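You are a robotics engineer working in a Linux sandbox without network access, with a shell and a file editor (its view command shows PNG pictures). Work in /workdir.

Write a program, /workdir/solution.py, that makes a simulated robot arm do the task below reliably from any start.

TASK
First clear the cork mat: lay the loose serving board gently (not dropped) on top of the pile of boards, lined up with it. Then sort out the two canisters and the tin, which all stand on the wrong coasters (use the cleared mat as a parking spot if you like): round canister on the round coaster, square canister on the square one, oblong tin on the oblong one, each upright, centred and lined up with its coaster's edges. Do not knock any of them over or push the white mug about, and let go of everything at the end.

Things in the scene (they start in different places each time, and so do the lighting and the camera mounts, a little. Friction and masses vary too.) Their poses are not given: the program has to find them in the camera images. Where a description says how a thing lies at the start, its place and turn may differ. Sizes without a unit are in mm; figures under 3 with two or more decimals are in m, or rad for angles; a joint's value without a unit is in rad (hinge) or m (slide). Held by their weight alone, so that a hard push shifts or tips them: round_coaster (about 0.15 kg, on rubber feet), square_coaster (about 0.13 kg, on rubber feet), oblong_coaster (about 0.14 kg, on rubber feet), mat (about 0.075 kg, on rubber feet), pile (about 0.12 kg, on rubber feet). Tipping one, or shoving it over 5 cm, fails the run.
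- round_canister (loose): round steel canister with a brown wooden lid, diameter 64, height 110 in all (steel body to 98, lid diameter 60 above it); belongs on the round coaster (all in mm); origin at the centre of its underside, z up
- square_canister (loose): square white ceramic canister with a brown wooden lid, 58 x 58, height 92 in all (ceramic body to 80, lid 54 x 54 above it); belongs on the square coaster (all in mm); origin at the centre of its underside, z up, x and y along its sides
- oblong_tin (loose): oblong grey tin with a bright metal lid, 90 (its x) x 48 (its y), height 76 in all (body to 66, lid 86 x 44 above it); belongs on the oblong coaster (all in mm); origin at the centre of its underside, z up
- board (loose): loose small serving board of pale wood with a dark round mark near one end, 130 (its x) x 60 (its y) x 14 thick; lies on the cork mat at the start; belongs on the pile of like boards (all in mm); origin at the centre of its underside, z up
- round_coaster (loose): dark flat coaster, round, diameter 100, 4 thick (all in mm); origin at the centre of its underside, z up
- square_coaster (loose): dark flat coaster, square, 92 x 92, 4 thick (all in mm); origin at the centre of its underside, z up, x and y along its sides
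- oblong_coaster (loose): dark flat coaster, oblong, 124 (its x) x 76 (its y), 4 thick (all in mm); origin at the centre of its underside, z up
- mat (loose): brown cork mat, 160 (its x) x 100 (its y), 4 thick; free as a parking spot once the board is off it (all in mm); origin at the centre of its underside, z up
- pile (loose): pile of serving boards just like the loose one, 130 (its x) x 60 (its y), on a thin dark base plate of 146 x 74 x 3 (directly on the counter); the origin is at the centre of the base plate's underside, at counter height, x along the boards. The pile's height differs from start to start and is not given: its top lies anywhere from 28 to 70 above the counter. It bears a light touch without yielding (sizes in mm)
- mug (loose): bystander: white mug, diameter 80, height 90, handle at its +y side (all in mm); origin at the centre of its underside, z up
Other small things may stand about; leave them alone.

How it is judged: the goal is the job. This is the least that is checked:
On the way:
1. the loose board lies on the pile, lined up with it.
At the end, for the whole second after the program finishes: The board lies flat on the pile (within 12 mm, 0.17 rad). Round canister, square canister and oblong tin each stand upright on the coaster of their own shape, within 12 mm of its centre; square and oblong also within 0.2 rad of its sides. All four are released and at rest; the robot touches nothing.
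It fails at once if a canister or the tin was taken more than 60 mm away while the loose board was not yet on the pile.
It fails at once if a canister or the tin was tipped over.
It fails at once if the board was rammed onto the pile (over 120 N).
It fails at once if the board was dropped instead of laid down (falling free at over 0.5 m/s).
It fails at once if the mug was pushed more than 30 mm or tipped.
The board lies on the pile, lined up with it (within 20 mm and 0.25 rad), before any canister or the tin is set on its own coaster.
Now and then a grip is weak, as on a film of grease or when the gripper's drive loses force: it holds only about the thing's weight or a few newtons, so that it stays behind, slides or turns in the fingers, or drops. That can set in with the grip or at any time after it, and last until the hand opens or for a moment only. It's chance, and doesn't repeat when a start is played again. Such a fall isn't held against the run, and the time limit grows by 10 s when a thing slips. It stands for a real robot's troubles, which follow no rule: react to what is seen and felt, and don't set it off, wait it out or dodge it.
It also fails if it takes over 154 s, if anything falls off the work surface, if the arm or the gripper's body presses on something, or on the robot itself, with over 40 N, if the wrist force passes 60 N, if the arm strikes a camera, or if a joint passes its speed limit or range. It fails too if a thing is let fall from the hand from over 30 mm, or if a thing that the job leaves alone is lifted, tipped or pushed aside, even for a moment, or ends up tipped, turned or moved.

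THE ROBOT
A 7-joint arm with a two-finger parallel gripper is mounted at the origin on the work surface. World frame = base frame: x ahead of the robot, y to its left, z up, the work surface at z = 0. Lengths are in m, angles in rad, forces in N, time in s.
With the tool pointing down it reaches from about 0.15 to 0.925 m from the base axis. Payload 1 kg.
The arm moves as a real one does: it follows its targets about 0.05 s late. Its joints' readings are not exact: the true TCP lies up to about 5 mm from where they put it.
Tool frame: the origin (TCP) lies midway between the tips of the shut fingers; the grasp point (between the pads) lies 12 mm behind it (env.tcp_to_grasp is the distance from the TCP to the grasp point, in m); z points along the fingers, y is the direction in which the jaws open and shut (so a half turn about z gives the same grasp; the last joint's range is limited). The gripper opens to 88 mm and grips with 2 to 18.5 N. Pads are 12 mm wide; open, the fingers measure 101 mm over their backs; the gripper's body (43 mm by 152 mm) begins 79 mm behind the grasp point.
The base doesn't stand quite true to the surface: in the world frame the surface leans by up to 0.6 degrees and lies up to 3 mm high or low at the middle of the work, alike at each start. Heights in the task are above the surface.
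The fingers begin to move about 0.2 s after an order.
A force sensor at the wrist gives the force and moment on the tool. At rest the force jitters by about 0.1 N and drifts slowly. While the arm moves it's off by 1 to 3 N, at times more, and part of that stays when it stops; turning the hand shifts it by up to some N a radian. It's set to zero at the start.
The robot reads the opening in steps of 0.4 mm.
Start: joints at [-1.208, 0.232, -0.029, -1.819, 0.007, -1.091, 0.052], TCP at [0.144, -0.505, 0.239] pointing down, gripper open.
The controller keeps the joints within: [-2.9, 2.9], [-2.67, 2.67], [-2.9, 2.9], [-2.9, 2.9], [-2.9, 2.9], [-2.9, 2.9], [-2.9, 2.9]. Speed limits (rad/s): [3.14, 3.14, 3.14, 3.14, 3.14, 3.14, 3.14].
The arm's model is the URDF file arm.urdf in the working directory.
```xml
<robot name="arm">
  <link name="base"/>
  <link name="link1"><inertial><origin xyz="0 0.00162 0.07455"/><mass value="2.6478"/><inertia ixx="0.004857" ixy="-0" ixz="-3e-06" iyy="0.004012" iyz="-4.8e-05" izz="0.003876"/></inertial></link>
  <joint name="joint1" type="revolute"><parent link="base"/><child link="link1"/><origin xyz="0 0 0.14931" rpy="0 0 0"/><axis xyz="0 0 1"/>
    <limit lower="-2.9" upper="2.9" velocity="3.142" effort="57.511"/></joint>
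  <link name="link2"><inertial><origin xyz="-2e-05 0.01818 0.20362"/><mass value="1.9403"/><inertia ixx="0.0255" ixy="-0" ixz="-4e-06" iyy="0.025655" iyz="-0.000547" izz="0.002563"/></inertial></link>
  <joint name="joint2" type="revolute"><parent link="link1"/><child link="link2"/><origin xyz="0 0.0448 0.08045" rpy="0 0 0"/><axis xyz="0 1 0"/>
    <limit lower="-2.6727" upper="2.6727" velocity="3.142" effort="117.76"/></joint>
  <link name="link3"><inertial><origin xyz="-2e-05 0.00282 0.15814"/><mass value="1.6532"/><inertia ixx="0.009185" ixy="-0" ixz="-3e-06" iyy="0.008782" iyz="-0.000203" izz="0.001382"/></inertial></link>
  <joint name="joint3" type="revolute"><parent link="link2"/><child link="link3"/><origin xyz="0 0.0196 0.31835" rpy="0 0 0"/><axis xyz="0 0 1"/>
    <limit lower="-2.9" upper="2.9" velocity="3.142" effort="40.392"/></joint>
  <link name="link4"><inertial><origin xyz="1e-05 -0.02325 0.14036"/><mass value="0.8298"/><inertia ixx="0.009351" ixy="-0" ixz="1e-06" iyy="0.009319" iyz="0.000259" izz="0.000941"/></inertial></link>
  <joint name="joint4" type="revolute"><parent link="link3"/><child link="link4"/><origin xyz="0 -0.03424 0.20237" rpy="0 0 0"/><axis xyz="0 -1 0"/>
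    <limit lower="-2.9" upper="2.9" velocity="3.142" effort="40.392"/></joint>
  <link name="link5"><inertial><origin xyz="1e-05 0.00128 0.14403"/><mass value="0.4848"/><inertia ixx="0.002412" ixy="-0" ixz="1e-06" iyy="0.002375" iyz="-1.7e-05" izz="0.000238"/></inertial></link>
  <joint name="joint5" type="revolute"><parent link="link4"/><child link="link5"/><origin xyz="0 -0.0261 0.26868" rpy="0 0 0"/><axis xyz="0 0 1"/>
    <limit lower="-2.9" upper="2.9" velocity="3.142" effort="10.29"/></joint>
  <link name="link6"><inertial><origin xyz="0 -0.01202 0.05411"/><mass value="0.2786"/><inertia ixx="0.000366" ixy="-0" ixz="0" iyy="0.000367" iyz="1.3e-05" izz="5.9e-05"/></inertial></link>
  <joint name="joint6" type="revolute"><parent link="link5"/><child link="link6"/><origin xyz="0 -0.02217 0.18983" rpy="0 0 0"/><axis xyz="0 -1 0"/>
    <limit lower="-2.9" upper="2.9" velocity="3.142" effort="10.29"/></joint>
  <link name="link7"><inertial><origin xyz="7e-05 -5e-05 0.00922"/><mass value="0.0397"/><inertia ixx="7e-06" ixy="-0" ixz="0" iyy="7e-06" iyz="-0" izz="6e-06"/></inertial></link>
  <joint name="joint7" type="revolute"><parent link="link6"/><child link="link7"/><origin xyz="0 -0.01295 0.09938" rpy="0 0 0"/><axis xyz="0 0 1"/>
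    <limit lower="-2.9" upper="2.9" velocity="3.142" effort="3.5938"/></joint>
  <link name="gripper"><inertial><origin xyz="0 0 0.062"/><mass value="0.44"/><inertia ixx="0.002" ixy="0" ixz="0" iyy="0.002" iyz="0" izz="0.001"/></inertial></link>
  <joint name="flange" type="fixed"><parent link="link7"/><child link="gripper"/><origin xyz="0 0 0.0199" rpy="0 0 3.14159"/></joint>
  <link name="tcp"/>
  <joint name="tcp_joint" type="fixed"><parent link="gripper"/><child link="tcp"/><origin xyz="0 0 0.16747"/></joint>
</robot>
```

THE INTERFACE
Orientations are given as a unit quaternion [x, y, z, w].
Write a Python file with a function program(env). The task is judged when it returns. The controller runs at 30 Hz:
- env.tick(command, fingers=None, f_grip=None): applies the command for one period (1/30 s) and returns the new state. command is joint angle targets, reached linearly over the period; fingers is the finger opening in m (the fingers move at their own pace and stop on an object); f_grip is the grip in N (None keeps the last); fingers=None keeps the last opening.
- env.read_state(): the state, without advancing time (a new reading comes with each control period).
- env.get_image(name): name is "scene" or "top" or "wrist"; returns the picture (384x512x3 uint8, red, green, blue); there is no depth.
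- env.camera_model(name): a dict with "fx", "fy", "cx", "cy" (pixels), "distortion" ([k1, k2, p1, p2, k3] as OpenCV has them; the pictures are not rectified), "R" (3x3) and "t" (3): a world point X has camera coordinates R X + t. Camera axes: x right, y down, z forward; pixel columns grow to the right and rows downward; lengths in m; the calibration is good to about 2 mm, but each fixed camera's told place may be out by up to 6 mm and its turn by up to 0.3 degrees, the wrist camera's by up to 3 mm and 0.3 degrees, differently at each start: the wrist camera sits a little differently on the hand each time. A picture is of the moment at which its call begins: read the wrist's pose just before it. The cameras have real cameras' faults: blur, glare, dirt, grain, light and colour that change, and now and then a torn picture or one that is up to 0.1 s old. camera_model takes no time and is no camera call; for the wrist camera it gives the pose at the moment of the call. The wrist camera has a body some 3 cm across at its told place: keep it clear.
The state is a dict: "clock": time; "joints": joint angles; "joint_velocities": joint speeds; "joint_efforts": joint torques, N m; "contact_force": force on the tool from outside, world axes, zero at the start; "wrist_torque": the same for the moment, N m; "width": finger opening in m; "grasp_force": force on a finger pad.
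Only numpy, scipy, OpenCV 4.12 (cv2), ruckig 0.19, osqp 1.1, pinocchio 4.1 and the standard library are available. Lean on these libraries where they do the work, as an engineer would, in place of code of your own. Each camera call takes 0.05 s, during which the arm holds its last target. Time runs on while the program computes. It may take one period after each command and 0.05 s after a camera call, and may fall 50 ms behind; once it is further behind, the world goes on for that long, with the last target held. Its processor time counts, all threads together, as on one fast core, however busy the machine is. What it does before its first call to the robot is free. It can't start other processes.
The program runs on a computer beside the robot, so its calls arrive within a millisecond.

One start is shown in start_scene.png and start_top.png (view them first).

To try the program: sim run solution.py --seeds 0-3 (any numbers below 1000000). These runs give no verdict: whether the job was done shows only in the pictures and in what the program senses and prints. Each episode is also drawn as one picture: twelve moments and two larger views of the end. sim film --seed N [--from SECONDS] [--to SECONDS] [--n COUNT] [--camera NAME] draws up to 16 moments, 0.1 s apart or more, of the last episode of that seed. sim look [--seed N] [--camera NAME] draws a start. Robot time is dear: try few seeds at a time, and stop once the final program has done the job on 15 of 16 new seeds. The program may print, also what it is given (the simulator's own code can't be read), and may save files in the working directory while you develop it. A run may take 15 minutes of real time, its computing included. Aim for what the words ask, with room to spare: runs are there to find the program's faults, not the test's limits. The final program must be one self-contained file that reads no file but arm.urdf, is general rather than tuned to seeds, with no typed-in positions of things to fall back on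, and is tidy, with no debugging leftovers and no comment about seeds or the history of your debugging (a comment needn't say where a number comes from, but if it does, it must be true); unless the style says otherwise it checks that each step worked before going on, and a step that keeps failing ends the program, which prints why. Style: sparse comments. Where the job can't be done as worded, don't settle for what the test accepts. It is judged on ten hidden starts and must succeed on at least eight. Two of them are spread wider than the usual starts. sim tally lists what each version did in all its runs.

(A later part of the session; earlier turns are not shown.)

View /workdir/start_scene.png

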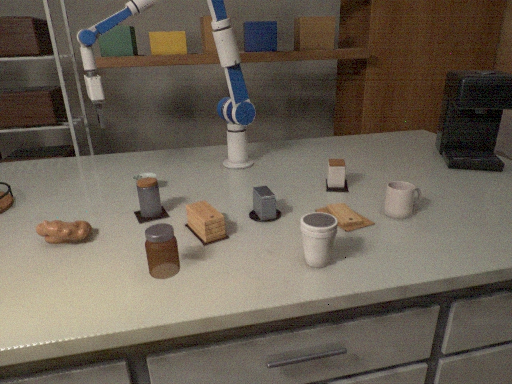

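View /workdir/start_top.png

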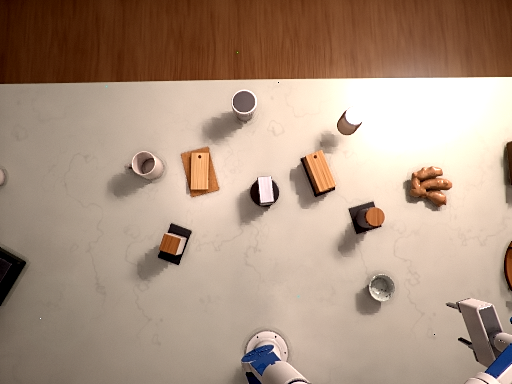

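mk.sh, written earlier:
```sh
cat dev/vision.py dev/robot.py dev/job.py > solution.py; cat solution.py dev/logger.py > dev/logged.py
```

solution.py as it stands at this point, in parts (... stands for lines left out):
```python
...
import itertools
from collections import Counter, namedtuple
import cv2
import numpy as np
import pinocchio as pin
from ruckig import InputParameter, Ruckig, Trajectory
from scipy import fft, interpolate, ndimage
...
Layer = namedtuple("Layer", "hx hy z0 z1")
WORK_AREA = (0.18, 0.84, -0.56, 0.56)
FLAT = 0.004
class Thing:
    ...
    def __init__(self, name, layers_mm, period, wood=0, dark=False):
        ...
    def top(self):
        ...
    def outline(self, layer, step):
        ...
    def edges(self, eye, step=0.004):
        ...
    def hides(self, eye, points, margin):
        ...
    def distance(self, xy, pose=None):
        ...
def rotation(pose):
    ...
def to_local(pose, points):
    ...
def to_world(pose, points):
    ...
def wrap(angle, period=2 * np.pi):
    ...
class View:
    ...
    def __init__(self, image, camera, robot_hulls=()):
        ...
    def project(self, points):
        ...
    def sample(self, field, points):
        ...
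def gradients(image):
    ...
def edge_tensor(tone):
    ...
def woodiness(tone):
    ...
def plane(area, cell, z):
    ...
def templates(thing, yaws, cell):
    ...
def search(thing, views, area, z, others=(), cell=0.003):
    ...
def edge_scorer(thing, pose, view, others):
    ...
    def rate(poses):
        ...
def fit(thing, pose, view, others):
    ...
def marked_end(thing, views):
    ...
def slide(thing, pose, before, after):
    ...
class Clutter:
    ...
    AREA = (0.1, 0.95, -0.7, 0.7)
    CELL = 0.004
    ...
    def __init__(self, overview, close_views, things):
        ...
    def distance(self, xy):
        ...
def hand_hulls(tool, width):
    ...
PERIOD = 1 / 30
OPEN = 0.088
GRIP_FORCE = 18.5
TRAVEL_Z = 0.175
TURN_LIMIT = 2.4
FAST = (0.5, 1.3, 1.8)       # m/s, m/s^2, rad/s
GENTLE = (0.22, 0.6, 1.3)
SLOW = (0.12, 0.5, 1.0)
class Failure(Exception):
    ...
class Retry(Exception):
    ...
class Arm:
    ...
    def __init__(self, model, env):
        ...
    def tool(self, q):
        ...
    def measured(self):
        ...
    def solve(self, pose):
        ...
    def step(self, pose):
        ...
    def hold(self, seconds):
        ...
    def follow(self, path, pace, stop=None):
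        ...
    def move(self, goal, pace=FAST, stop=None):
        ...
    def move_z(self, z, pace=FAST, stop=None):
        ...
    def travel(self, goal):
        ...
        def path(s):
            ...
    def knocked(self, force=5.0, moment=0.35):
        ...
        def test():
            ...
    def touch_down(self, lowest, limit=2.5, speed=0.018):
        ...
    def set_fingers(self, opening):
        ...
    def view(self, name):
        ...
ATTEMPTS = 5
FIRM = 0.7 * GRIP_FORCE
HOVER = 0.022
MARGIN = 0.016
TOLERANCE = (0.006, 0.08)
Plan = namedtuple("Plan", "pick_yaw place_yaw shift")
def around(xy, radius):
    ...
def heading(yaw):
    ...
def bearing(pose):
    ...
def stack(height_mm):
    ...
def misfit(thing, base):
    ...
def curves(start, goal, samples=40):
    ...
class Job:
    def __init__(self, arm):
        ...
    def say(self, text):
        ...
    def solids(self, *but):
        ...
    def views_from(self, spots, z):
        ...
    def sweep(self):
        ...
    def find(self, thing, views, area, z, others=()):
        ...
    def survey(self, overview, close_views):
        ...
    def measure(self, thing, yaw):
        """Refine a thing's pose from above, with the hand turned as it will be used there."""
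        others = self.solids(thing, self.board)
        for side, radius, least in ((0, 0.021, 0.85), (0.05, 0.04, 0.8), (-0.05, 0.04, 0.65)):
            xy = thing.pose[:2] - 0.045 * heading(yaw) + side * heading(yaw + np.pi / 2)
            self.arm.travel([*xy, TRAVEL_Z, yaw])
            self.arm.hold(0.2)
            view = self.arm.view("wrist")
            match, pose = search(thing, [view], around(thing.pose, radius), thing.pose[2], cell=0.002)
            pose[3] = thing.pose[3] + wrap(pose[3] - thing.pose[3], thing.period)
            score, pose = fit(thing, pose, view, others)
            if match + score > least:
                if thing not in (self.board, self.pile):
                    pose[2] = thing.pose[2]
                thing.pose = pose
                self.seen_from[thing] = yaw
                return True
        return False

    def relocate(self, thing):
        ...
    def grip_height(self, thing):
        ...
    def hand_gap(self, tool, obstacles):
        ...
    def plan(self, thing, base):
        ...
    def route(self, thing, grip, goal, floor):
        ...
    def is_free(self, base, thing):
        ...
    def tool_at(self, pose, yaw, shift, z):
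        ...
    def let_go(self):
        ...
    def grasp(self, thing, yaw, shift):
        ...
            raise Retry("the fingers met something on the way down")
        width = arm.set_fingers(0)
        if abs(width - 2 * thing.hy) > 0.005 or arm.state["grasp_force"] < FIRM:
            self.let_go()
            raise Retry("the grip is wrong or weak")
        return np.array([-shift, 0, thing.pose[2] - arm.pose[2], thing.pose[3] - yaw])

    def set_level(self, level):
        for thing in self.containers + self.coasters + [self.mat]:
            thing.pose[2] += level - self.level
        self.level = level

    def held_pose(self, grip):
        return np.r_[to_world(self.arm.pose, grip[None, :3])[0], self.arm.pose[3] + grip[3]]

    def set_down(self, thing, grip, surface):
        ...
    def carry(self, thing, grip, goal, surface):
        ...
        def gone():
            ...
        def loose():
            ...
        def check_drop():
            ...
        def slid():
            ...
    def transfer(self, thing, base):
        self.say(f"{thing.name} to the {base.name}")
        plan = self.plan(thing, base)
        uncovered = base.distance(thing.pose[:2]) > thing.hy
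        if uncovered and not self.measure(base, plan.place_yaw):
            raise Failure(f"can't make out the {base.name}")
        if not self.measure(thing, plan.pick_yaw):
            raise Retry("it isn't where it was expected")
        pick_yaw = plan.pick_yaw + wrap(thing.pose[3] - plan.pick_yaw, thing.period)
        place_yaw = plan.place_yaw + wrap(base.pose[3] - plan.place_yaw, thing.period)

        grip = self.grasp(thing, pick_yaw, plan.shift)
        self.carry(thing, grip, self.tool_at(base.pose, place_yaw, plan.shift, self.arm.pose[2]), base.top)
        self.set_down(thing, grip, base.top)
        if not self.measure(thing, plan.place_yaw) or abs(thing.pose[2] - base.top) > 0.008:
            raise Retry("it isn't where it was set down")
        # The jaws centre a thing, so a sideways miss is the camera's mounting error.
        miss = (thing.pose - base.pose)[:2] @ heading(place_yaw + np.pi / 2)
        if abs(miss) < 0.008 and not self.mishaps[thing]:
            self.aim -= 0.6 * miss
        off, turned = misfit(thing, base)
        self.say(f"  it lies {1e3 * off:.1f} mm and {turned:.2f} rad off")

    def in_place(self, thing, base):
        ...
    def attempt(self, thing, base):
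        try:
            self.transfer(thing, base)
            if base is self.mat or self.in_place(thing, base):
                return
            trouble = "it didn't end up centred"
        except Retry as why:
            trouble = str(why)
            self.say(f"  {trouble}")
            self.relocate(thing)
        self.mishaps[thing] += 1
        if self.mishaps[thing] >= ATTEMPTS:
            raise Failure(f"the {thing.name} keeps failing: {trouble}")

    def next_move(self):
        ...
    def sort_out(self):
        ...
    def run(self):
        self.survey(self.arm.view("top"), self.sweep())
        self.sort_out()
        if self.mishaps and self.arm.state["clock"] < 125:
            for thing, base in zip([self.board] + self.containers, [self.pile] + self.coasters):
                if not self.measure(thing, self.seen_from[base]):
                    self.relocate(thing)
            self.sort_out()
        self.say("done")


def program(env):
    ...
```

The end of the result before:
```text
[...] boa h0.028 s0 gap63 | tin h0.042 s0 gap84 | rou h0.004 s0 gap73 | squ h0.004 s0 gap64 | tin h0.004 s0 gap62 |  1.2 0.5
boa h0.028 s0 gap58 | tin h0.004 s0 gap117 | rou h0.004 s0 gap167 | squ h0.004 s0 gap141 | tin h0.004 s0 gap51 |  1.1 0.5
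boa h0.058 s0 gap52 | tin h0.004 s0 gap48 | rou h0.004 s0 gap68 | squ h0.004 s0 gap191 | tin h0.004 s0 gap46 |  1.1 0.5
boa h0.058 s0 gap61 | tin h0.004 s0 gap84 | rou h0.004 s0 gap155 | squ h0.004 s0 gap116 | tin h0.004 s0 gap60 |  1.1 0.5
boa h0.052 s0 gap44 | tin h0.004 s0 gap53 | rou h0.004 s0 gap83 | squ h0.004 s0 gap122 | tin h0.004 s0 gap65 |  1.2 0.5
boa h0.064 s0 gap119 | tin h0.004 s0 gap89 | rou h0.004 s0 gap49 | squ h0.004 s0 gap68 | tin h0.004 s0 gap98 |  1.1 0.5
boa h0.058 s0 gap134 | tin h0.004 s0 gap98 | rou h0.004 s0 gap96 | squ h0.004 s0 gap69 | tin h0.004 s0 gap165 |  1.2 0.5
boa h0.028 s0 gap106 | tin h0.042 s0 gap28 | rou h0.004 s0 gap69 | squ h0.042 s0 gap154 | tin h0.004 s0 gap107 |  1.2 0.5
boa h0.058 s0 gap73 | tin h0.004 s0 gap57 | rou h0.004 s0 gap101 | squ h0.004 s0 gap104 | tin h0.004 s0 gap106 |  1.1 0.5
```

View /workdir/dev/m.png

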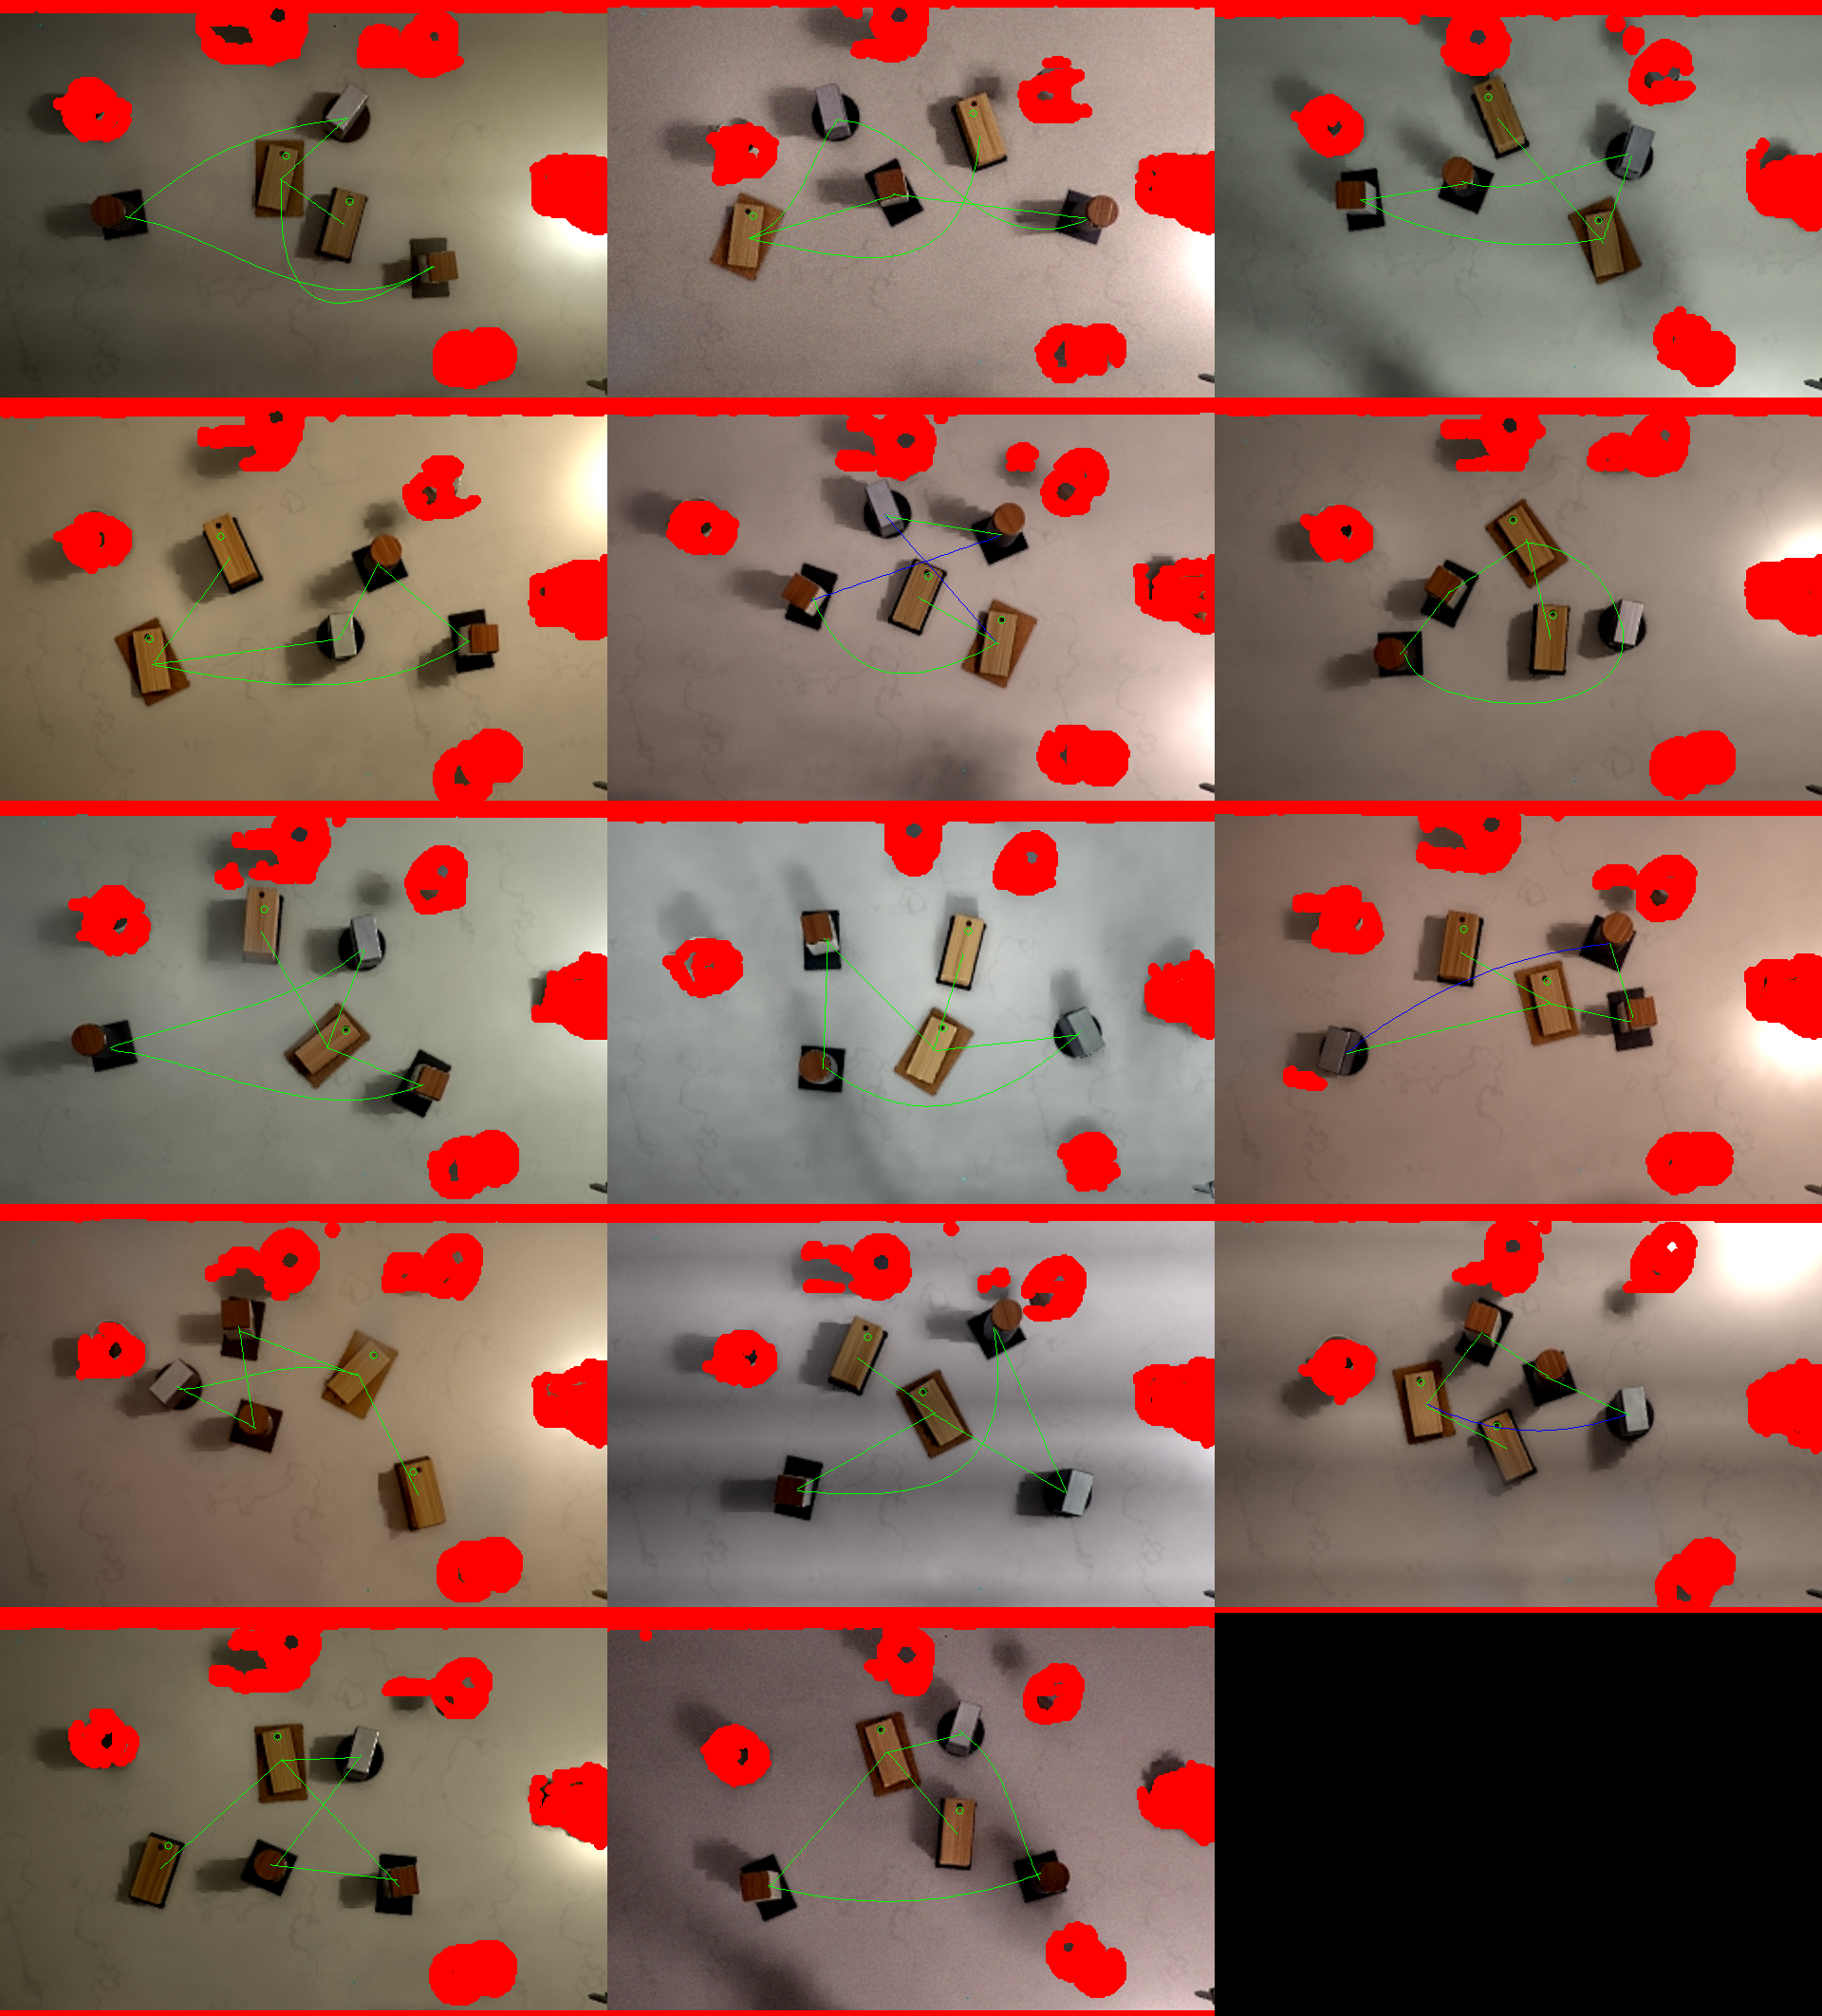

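```bash
cd /workdir; python3 - <<'E'
s=open('dev/job.py').read()
s=s.replace('''            if match + score > least:
''','''            pile_itself = thing is self.board and self.pile.distance(pose[:2]) < 0 and pose[2] < self.pile.top - 0.008
            if match + score > least and not pile_itself:
''').replace(" or abs(thing.pose[2] - base.top) > 0.008:",":")
s=s.replace('''            self.relocate(thing)
        self.mishaps''','''            self.relocate(thing)
            if self.in_place(thing, base) and not self.measure(thing, self.seen_from[base]):
                raise Failure(f"can't make out the {thing.name} on the {base.name}") from why
        self.mishaps''')
s=s.replace('''            self.transfer(thing, base)
''','''            self.transfer(thing, base)
''')
s=s.replace('''    def set_level(self, level):
''','''    def set_level(self, level):
        """Adopt the counter's height as the fingers felt it."""
''')
open('dev/job.py','w').write(s)
E
sh dev/mk.sh; awk 'length>120{print FILENAME": "FNR}' solution.py; sed -n '/^# -* arm/,$p' solution.py | sed -n '150,520p'; sim run solution.py --seeds 100-107
```

```text
solution.py: 321
solution.py: 665
        """The median of three frames, which drops a torn or stale one."""
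        self.state = self.env.read_state()
        camera = self.env.camera_model(name)
        a, b, c = (self.env.get_image(name) for _ in range(3))
        image = np.maximum(np.minimum(a, b), np.minimum(np.maximum(a, b), c))
        return View(image, camera, hand_hulls(self.tool(self.state["joints"]), self.state["width"]))


# ---------------------------------------------------------------- the job

ATTEMPTS = 5
FIRM = 0.7 * GRIP_FORCE
HOVER = 0.022
MARGIN = 0.016
TOLERANCE = (0.006, 0.08)

Plan = namedtuple("Plan", "pick_yaw place_yaw shift")


def around(xy, radius):
    return xy[0] - radius, xy[0] + radius, xy[1] - radius, xy[1] + radius


def heading(yaw):
    return np.array([np.cos(yaw), np.sin(yaw)])


def bearing(pose):
    return np.arctan2(pose[..., 1], pose[..., 0])


def stack(height_mm):
    return Thing("pile", [(146, 74, 0, 3), (130, 60, 3, height_mm)], np.pi, wood=1)


def misfit(thing, base):
    return np.array([np.hypot(*(thing.pose - base.pose)[:2]), abs(wrap(thing.pose[3] - base.pose[3], thing.period))])


def curves(start, goal, samples=40):
    """Tool paths from start to goal, straight and bowed, sampled evenly along their length."""
    span = (goal - start)[:2]
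    side = heading(np.arctan2(span[1], span[0]) + np.pi / 2)
    t = np.linspace(0, 1, 100)[:, None]
    bows = np.linspace(-0.3, 0.3, 11)
    paths, lengths = [], []
    for first, second, lead in itertools.product(bows, bows, (0, 1 / 3)):
        a, b = lead * span + first * side, (1 - lead) * span + second * side
        xy = start[:2] + 3 * (1 - t) ** 2 * t * a + 3 * (1 - t) * t ** 2 * b + t ** 3 * span
        arc = np.r_[0, np.cumsum(np.linalg.norm(np.diff(xy, axis=0), axis=1) + 1e-9)]
        path = np.linspace(start, goal, samples)
        for axis in (0, 1):
            path[:, axis] = np.interp(np.linspace(0, arc[-1], samples), arc, xy[:, axis])
        paths.append(path)
        lengths.append(arc[-1])
    return np.array(paths), np.array(lengths)


class Job:
    def __init__(self, arm):
        self.arm = arm
        self.board = Thing("board", [(130, 60, 0, 14)], np.pi, wood=1)
        self.mat = Thing("mat", [(160, 100, 0, 4)], np.pi, wood=1, dark=True)
        self.pile = stack(49)
        self.containers = [
            Thing("square canister", [(58, 58, 0, 80), (54, 54, 80, 92)], np.pi / 2, wood=1),
            Thing("round canister", [(64, 64, 0, 98), (60, 60, 98, 110)], 0, wood=1),
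            Thing("tin", [(90, 48, 0, 66), (86, 44, 66, 76)], np.pi, wood=-1)]
        self.coasters = [
            Thing("square coaster", [(92, 92, 0, 4)], np.pi / 2, dark=True),
            Thing("round coaster", [(100, 100, 0, 4)], 0, dark=True),
            Thing("oblong coaster", [(124, 76, 0, 4)], np.pi, dark=True)]
        self.clutter = None
        self.level = 0.0
        self.aim = 0.0
        self.seen_from = {}
        self.mishaps = Counter()

    def say(self, text):
        print(f"{self.arm.state['clock']:6.1f} s  {text}")

    def solids(self, *but):
        return [t for t in self.containers + [self.pile, self.board] if t.pose is not None and t not in but]

    # ---- finding things

    def views_from(self, spots, z):
        views = []
        for xy in spots:
            self.arm.travel([*xy, z, 0])
            self.arm.hold(0.2)
            views.append(self.arm.view("wrist"))
        return views

    def sweep(self):
        return self.views_from(((0.57, -0.26), (0.62, 0), (0.57, 0.26)), 0.4)

    def find(self, thing, views, area, z, others=()):
        score, thing.pose = search(thing, views, area, z, others)
        if score < 0.35:
            raise Failure(f"can't find the {thing.name}")

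    def survey(self, overview, close_views):
        views = close_views + [overview]
        self.find(self.mat, views, WORK_AREA, 0)
        self.find(self.board, views, around(self.mat.pose, 0.04), FLAT)
        self.find(self.pile, views, WORK_AREA, 0, [self.mat])
        area = around(self.pile.pose, 0.03)
        self.pile = max(map(stack, range(28, 71, 6)), key=lambda pile: search(pile, views, area, 0)[0])
        self.find(self.pile, views, area, 0)
        for thing in (self.board, self.pile):
            marked_end(thing, views)
        for thing in self.containers:
            self.find(thing, views, WORK_AREA, FLAT, self.solids() + [self.mat])
        # Each container stands on a coaster that isn't its own, which leaves two arrangements.
        matches = {(i, j): search(self.coasters[i], views, around(self.containers[j].pose, 0.035), 0)
                   for i, j in itertools.permutations(range(3), 2)}
        offset = max((1, 2), key=lambda k: sum(matches[i, (i + k) % 3][0] for i in range(3)))
        for i, coaster in enumerate(self.coasters):
            coaster.pose = matches[i, (i + offset) % 3][1]
        self.clutter = Clutter(overview, close_views, self.solids() + self.coasters + [self.mat])

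    def measure(self, thing, yaw):
        """Refine a thing's pose from above, with the hand turned as it will be used there."""
        others = self.solids(thing, self.board)
        for side, radius, least in ((0, 0.021, 0.85), (0.05, 0.04, 0.8), (-0.05, 0.04, 0.65)):
            xy = thing.pose[:2] - 0.045 * heading(yaw) + side * heading(yaw + np.pi / 2)
            self.arm.travel([*xy, TRAVEL_Z, yaw])
            self.arm.hold(0.2)
            view = self.arm.view("wrist")
            match, pose = search(thing, [view], around(thing.pose, radius), thing.pose[2], cell=0.002)
            pose[3] = thing.pose[3] + wrap(pose[3] - thing.pose[3], thing.period)
            score, pose = fit(thing, pose, view, others)
            pile_itself = thing is self.board and self.pile.distance(pose[:2]) < 0 and pose[2] < self.pile.top - 0.008
            if match + score > least and not pile_itself:
                if thing not in (self.board, self.pile):
                    pose[2] = thing.pose[2]
                thing.pose = pose
                self.seen_from[thing] = yaw
                return True
        return False

    def relocate(self, thing):
        """Find a thing again that has slipped or isn't where it was thought to be."""
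        spot = np.clip(thing.pose[:2], (0.3, -0.5), (0.72, 0.5))
        views = self.views_from((spot - [0, 0.09], spot + [0, 0.09]), 0.28)
        others = self.solids(thing)
        score, pose = search(thing, views, around(thing.pose, 0.14), self.level + FLAT, others, 0.002)
        if thing is self.board:
            on_top, bare = (search(thing, views, around(self.pile.pose, 0.05), self.pile.top - below, cell=0.002)
                            for below in (0, thing.height))
            if on_top[0] > max(score, bare[0]):
                score, pose = on_top
        if score < 0.5:
            score, pose = search(thing, self.sweep(), WORK_AREA, self.level + FLAT, others)
        if score < 0.4:
            raise Failure(f"the {thing.name} is nowhere to be seen upright")
        pose[3] = thing.pose[3] + wrap(pose[3] - thing.pose[3], thing.period)
        thing.pose = pose

    # ---- planning

    def grip_height(self, thing):
        """Height of the fingertips above the thing's underside."""
        return 0.002 if thing is self.board else thing.height - 0.052

    def hand_gap(self, tool, obstacles):
        """Least gap between the open fingers, the hand's body or the camera and what stands about."""
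        gap = 1.0
        for ahead, half_length, radius, rise in ((0, 0.045, 0.008, 0), (0, 0.06, 0.024, 0.085), (0.066, 0, 0.02, 0.125)):
            line = to_world(tool, np.linspace([ahead, -half_length, 0], [ahead, half_length, 0], 7))[:, :2]
            gap = min([gap] + [o.distance(line).min() - radius for o in obstacles if o.top > tool[2] + rise])
        return gap

    def plan(self, thing, base):
        """Choose the grip that keeps the hand clear and turns it least."""
        obstacles = self.solids(thing, base) + [self.clutter]
        turns = np.arange(-2 * np.pi, 2 * np.pi + 0.01, thing.period or np.pi / 6)
        costs = {}
        for shift in (0, -0.015, 0.015, -0.03, 0.03) if thing is self.board else (0,):
            ends = []
            for pose, z in ((thing.pose, thing.pose[2]), (base.pose, base.top)):
                tools = [np.r_[pose[:2] + shift * heading(yaw), z + self.grip_height(thing), yaw]
                         for yaw in wrap(pose[3]) + turns if abs(yaw - bearing(pose)) < TURN_LIMIT]
                ends.append({tool[3]: 0.5 * abs(tool[3] - bearing(pose))
                             + 200 * max(0, MARGIN - self.hand_gap(tool, obstacles)) for tool in tools})
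            for pick, place in itertools.product(*ends):
                cost = ends[0][pick] + ends[1][place] + abs(pick - place) + 30 * abs(shift)
                if thing is self.board and np.cos(thing.pose[3] + place - pick - base.pose[3]) < 0:
                    cost += 5
                costs[Plan(pick, place, shift)] = cost
        return min(costs, key=costs.get)

    def route(self, thing, grip, goal, floor):
        """A path to goal and the height it must clear. Low is best: a thing that slips stays upright."""
        paths, lengths = curves(self.arm.pose, goal)
        xy, _ = thing.outline(thing.layers[0], 0.012)
        corners = np.array(list(itertools.product((-1, 1), (-1, 1))))
        xy = np.vstack([xy] if thing.round else [xy, corners * [thing.hx, thing.hy]])
        fingers = corners * [0.012, thing.hy + 0.016]
        held = to_world(grip, np.c_[xy, np.zeros(len(xy))])
        swept = to_world(paths, np.vstack([held, np.c_[fingers, np.zeros(4)]]))[..., :2]
        heights = np.full(len(paths), floor)
        for obstacle in self.solids(thing) + [self.clutter]:
            near = obstacle.distance(swept).min((1, 2)) < MARGIN
            heights[near] = np.maximum(heights[near], obstacle.top)
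        radii = np.hypot(paths[:, 4:-4, 0], paths[:, 4:-4, 1])
        strained = (radii.min(1) < 0.25) | (radii.max(1) > 0.8) | (np.abs(paths[..., 3] - bearing(paths)).max(1) > 2.7)
        best = np.argmin(lengths + 8 * heights + 0.3 * (heights > floor) + 10 * strained)
        return paths[best], heights[best]

    def is_free(self, base, thing):
        xy, _ = thing.outline(thing.layers[0], 0.005)
        rim = to_world(base.pose, np.c_[xy, np.zeros(len(xy))])[:, :2]
        return all(other.distance(rim).min() > 0.008 for other in self.containers if other is not thing)

    # ---- moving things

    def tool_at(self, pose, yaw, shift, z):
        return np.r_[pose[:2] + shift * heading(yaw) + self.aim * heading(yaw + np.pi / 2), z, yaw]

    def let_go(self):
        if self.arm.set_fingers(OPEN) < OPEN - 0.01 and self.arm.set_fingers(OPEN) < OPEN - 0.01:
            raise Failure("the fingers won't open")
        self.arm.move_z(max(self.arm.pose[2], TRAVEL_Z), (0.35, 0.9, 1))

    def grasp(self, thing, yaw, shift):
        """Close the fingers on a thing; returns its pose relative to the tool."""
        arm = self.arm
        arm.move(self.tool_at(thing.pose, yaw, shift, TRAVEL_Z - 0.02))
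        arm.hold(0.1)
        on_pile = thing.pose[2] > self.level + 0.02
        feel_floor = thing is self.board and not on_pile
        z = thing.pose[2] + (0.014 if feel_floor else max(0.005, self.grip_height(thing)))
        clear = arm.move_z(z, GENTLE, arm.knocked())
        if clear and feel_floor:
            floor = arm.touch_down(thing.pose[2] - 0.015)
            clear = floor is not None and floor < thing.pose[2] + 0.011
            if clear:
                thing.pose[2] = floor
                self.set_level(floor - FLAT)
                arm.move_z(floor + self.grip_height(thing))
        if not clear:
            self.let_go()
            raise Retry("the fingers met something on the way down")
        width = arm.set_fingers(0)
        if abs(width - 2 * thing.hy) > 0.005 or arm.state["grasp_force"] < FIRM:
            self.let_go()
            raise Retry("the grip is wrong or weak")
        return np.array([-shift, 0, thing.pose[2] - arm.pose[2], thing.pose[3] - yaw])

    def set_level(self, level):
        """Adopt the counter's height as the fingers felt it."""
        for thing in self.containers + self.coasters + [self.mat]:
            thing.pose[2] += level - self.level
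        self.level = level

    def held_pose(self, grip):
        return np.r_[to_world(self.arm.pose, grip[None, :3])[0], self.arm.pose[3] + grip[3]]

    def set_down(self, thing, grip, surface):
        """Lower the held thing until it is borne, then let go."""
        arm = self.arm
        expected = surface - grip[2]
        touch = arm.touch_down(expected - 0.016)
        if touch is not None and touch > expected + 0.01:
            # It hangs low or askew in the fingers, so press it flat.
            arm.touch_down(expected + 0.004, limit=6)
        thing.pose = self.held_pose(grip)
        thing.pose[2] = surface
        self.let_go()

    def carry(self, thing, grip, goal, surface):
        """Lift the gripped thing and bring it to hover over goal, watching the grip all the way."""
        arm = self.arm
        source = thing.pose[2]
        width = arm.state["width"]
        start, gripped = self.held_pose(grip), arm.view("wrist")

        def gone():
            return arm.state["width"] < width - 0.01

        def loose():
            return arm.state["width"] < width - 0.003 or arm.state["grasp_force"] < FIRM

        def check_drop():
            if gone():
                thing.pose = self.held_pose(grip)
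                self.let_go()
                raise Retry("it slipped out of the fingers")

        def slid():
            arm.hold(0.1)
            check_drop()
            return slide(thing, start, gripped, arm.view("wrist"))

        arm.move_z(source + HOVER - grip[2], SLOW)
        if slid() > 0.008 or loose():
            self.set_down(thing, grip, source)
            raise Retry("it slid in the fingers on lifting")

        floor = max(source, surface)
        path, height = self.route(thing, grip, goal, floor)
        over_counter = height < self.level + 2 * FLAT
        arm.move_z(height + HOVER - grip[2], GENTLE, gone)
        check_drop()
        path[:, 2] = arm.pose[2]
        curve = interpolate.CubicSpline(np.linspace(0, 1, len(path)), path)
        knocked = arm.knocked(4, 0.3)
        arrived = arm.follow(curve, GENTLE, lambda: gone() or knocked() or (over_counter and loose()))
        check_drop()
        if not arrived and over_counter:
            self.set_down(thing, grip, self.level + FLAT)
            raise Retry("it came loose or brushed something on the way")
        if not arrived:
            arm.move_z(max(height, self.clutter.top) + 2 * HOVER - grip[2], GENTLE, gone)
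            check_drop()
            arm.move(np.r_[goal[:2], arm.pose[2], goal[3]], GENTLE, gone)
            check_drop()
        hover = surface + HOVER - grip[2]
        if arm.pose[2] > hover + 0.01:
            hover = min(hover + slid(), arm.pose[2])
            knocked = arm.knocked(3)
            arm.move_z(hover, SLOW, lambda: gone() or knocked())
            check_drop()

    def transfer(self, thing, base):
        self.say(f"{thing.name} to the {base.name}")
        plan = self.plan(thing, base)
        uncovered = base.distance(thing.pose[:2]) > thing.hy
        if uncovered and not self.measure(base, plan.place_yaw):
            raise Failure(f"can't make out the {base.name}")
        if not self.measure(thing, plan.pick_yaw):
            raise Retry("it isn't where it was expected")
        pick_yaw = plan.pick_yaw + wrap(thing.pose[3] - plan.pick_yaw, thing.period)
        place_yaw = plan.place_yaw + wrap(base.pose[3] - plan.place_yaw, thing.period)

        grip = self.grasp(thing, pick_yaw, plan.shift)
        self.carry(thing, grip, self.tool_at(base.pose, place_yaw, plan.shift, self.arm.pose[2]), base.top)
        self.set_down(thing, grip, base.top)
        if not self.measure(thing, plan.place_yaw):
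            raise Retry("it isn't where it was set down")
        # The jaws centre a thing, so a sideways miss is the camera's mounting error.
        miss = (thing.pose - base.pose)[:2] @ heading(place_yaw + np.pi / 2)
        if abs(miss) < 0.008 and not self.mishaps[thing]:
            self.aim -= 0.6 * miss
        off, turned = misfit(thing, base)
        self.say(f"  it lies {1e3 * off:.1f} mm and {turned:.2f} rad off")

    def in_place(self, thing, base):
        return np.all(misfit(thing, base) < TOLERANCE) and abs(thing.pose[2] - base.top) <= 0.008

    def attempt(self, thing, base):
        try:
            self.transfer(thing, base)
            if base is self.mat or self.in_place(thing, base):
                return
            trouble = "it didn't end up centred"
        except Retry as why:
            trouble = str(why)
            self.say(f"  {trouble}")
            self.relocate(thing)
            if self.in_place(thing, base) and not self.measure(thing, self.seen_from[base]):
                raise Failure(f"can't make out the {thing.name} on the {base.name}") from why
        self.mishaps[thing] += 1
        if self.mishaps[thing] >= ATTEMPTS:
            raise Failure(f"the {thing.name} keeps failing: {trouble}")

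    def next_move(self):
        if not self.in_place(self.board, self.pile):
            return self.board, self.pile
seed 100: ran (69.77 s, 1.65 s of it while the program computed)
  peaks (forces smoothed over 0.04 s; joint_speed as a share of its limit): {'wrist_N': 9.38, 'joint_speed': 0.54}
  printed:
       4.8 s  board to the pile
      20.1 s    it lies 1.2 mm and 0.00 rad off
      20.1 s  tin to the mat
      33.1 s    it lies 0.7 mm and 0.01 rad off
      33.1 s  round canister to the round coaster
      45.0 s    it lies 0.8 mm and 0.00 rad off
      45.0 s  square canister to the square coaster
      56.4 s    it lies 2.1 mm and 0.00 rad off
      56.4 s  tin to the oblong coaster
      68.3 s    it lies 2.2 mm and 0.00 rad off
      68.3 s  done
seed 101: ran (75.16 s, 1.74 s of it while the program computed)
  peaks (forces smoothed over 0.04 s; joint_speed as a share of its limit): {'wrist_N': 6.86, 'joint_speed': 0.46}
  printed:
       4.8 s  board to the pile
      21.0 s    it lies 0.4 mm and 0.00 rad off
      21.0 s  tin to the mat
      32.9 s    it lies 1.3 mm and 0.01 rad off
      32.9 s  round canister to the round coaster
      45.8 s    it lies 0.6 mm and 0.00 rad off
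      45.8 s  square canister to the square coaster
      61.4 s    it lies 1.8 mm and 0.00 rad off
      61.4 s  tin to the oblong coaster
      73.7 s    it lies 0.8 mm and 0.00 rad off
      73.7 s  done
seed 102: ran (72.59 s, 1.59 s of it while the program computed)
  peaks (forces smoothed over 0.04 s; joint_speed as a share of its limit): {'wrist_N': 7.81, 'joint_speed': 0.59}
  printed:
       4.8 s  board to the pile
      19.4 s    it lies 0.9 mm and 0.01 rad off
      19.4 s  tin to the mat
      34.3 s    it lies 0.8 mm and 0.00 rad off
      34.3 s  round canister to the round coaster
      46.0 s    it lies 0.3 mm and 0.00 rad off
      46.0 s  square canister to the square coaster
      58.9 s    it lies 0.6 mm and 0.01 rad off
      58.9 s  tin to the oblong coaster
      71.1 s    it lies 1.0 mm and 0.01 rad off
      71.1 s  done
seed 103: ran (70.43 s, 1.57 s of it while the program computed)
  peaks (forces smoothed over 0.04 s; joint_speed as a share of its limit): {'wrist_N': 5.68, 'joint_speed': 0.47}
  printed:
       4.8 s  board to the pile
      19.0 s    it lies 2.2 mm and 0.00 rad off
      19.0 s  tin to the mat
      32.1 s    it lies 1.8 mm and 0.01 rad off
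      32.1 s  round canister to the round coaster
      44.1 s    it lies 0.9 mm and 0.00 rad off
      44.1 s  square canister to the square coaster
      56.1 s    it lies 1.7 mm and 0.01 rad off
      56.1 s  tin to the oblong coaster
      69.0 s    it lies 0.7 mm and 0.01 rad off
      69.0 s  done
seed 104: ran (75.95 s, 1.6 s of it while the program computed)
  peaks (forces smoothed over 0.04 s; joint_speed as a share of its limit): {'wrist_N': 10.19, 'joint_speed': 0.52}
  printed:
       4.8 s  board to the pile
      19.7 s    it lies 0.2 mm and 0.00 rad off
      19.7 s  tin to the mat
      31.6 s    it lies 0.5 mm and 0.02 rad off
      31.6 s  round canister to the round coaster
      45.0 s    it lies 0.8 mm and 0.00 rad off
      45.0 s  square canister to the square coaster
      59.6 s    it lies 0.5 mm and 0.01 rad off
      59.6 s  tin to the oblong coaster
      74.5 s    it lies 0.1 mm and 0.00 rad off
      74.5 s  done
seed 105: ran (73.75 s, 1.6 s of it while the program computed)
  peaks (forces smoothed over 0.04 s; joint_speed as a share of its limit): {'wrist_N': 8.62, 'joint_speed': 0.4}
  printed:
       4.8 s  board to the pile
      21.9 s    it lies 2.2 mm and 0.01 rad off
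      21.9 s  tin to the mat
      35.0 s    it lies 2.2 mm and 0.01 rad off
      35.0 s  round canister to the round coaster
      48.8 s    it lies 0.6 mm and 0.00 rad off
      48.8 s  square canister to the square coaster
      60.6 s    it lies 1.9 mm and 0.01 rad off
      60.6 s  tin to the oblong coaster
      72.3 s    it lies 0.8 mm and 0.00 rad off
      72.3 s  done
seed 106: ran (73.79 s, 1.61 s of it while the program computed)
  peaks (forces smoothed over 0.04 s; joint_speed as a share of its limit): {'wrist_N': 6.0, 'joint_speed': 0.4}
  printed:
       4.8 s  board to the pile
      22.1 s    it lies 0.7 mm and 0.00 rad off
      22.1 s  tin to the mat
      36.0 s    it lies 0.3 mm and 0.01 rad off
      36.0 s  round canister to the round coaster
      47.4 s    it lies 0.7 mm and 0.00 rad off
      47.4 s  square canister to the square coaster
      58.9 s    it lies 1.9 mm and 0.00 rad off
      58.9 s  tin to the oblong coaster
      72.3 s    it lies 0.9 mm and 0.00 rad off
      72.3 s  done
seed 107: ran (68.31 s, 1.76 s of it while the program computed)
  peaks (forces smoothed over 0.04 s; joint_speed as a share of its limit): {'wrist_N': 9.03, 'joint_speed': 0.54}
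  printed:
       4.8 s  board to the pile
      19.9 s    it lies 0.2 mm and 0.00 rad off
      19.9 s  tin to the mat
      32.0 s    it lies 1.3 mm and 0.01 rad off
      32.0 s  round canister to the round coaster
      43.7 s    it lies 0.3 mm and 0.00 rad off
      43.7 s  square canister to the square coaster
      55.2 s    it lies 0.8 mm and 0.01 rad off
      55.2 s  tin to the oblong coaster
      66.9 s    it lies 1.7 mm and 0.00 rad off
      66.9 s  done
seed 100 drawn, picture: /workdir/pics/film_37_100.png
seed 101 drawn, picture: /workdir/pics/film_37_101.png
seed 102 drawn, picture: /workdir/pics/film_37_102.png
seed 103 drawn, picture: /workdir/pics/film_37_103.png
seed 104 drawn, picture: /workdir/pics/film_37_104.png
seed 105 drawn, picture: /workdir/pics/film_37_105.png
seed 106 drawn, picture: /workdir/pics/film_37_106.png
seed 107 drawn, picture: /workdir/pics/film_37_107.png
8 run
```

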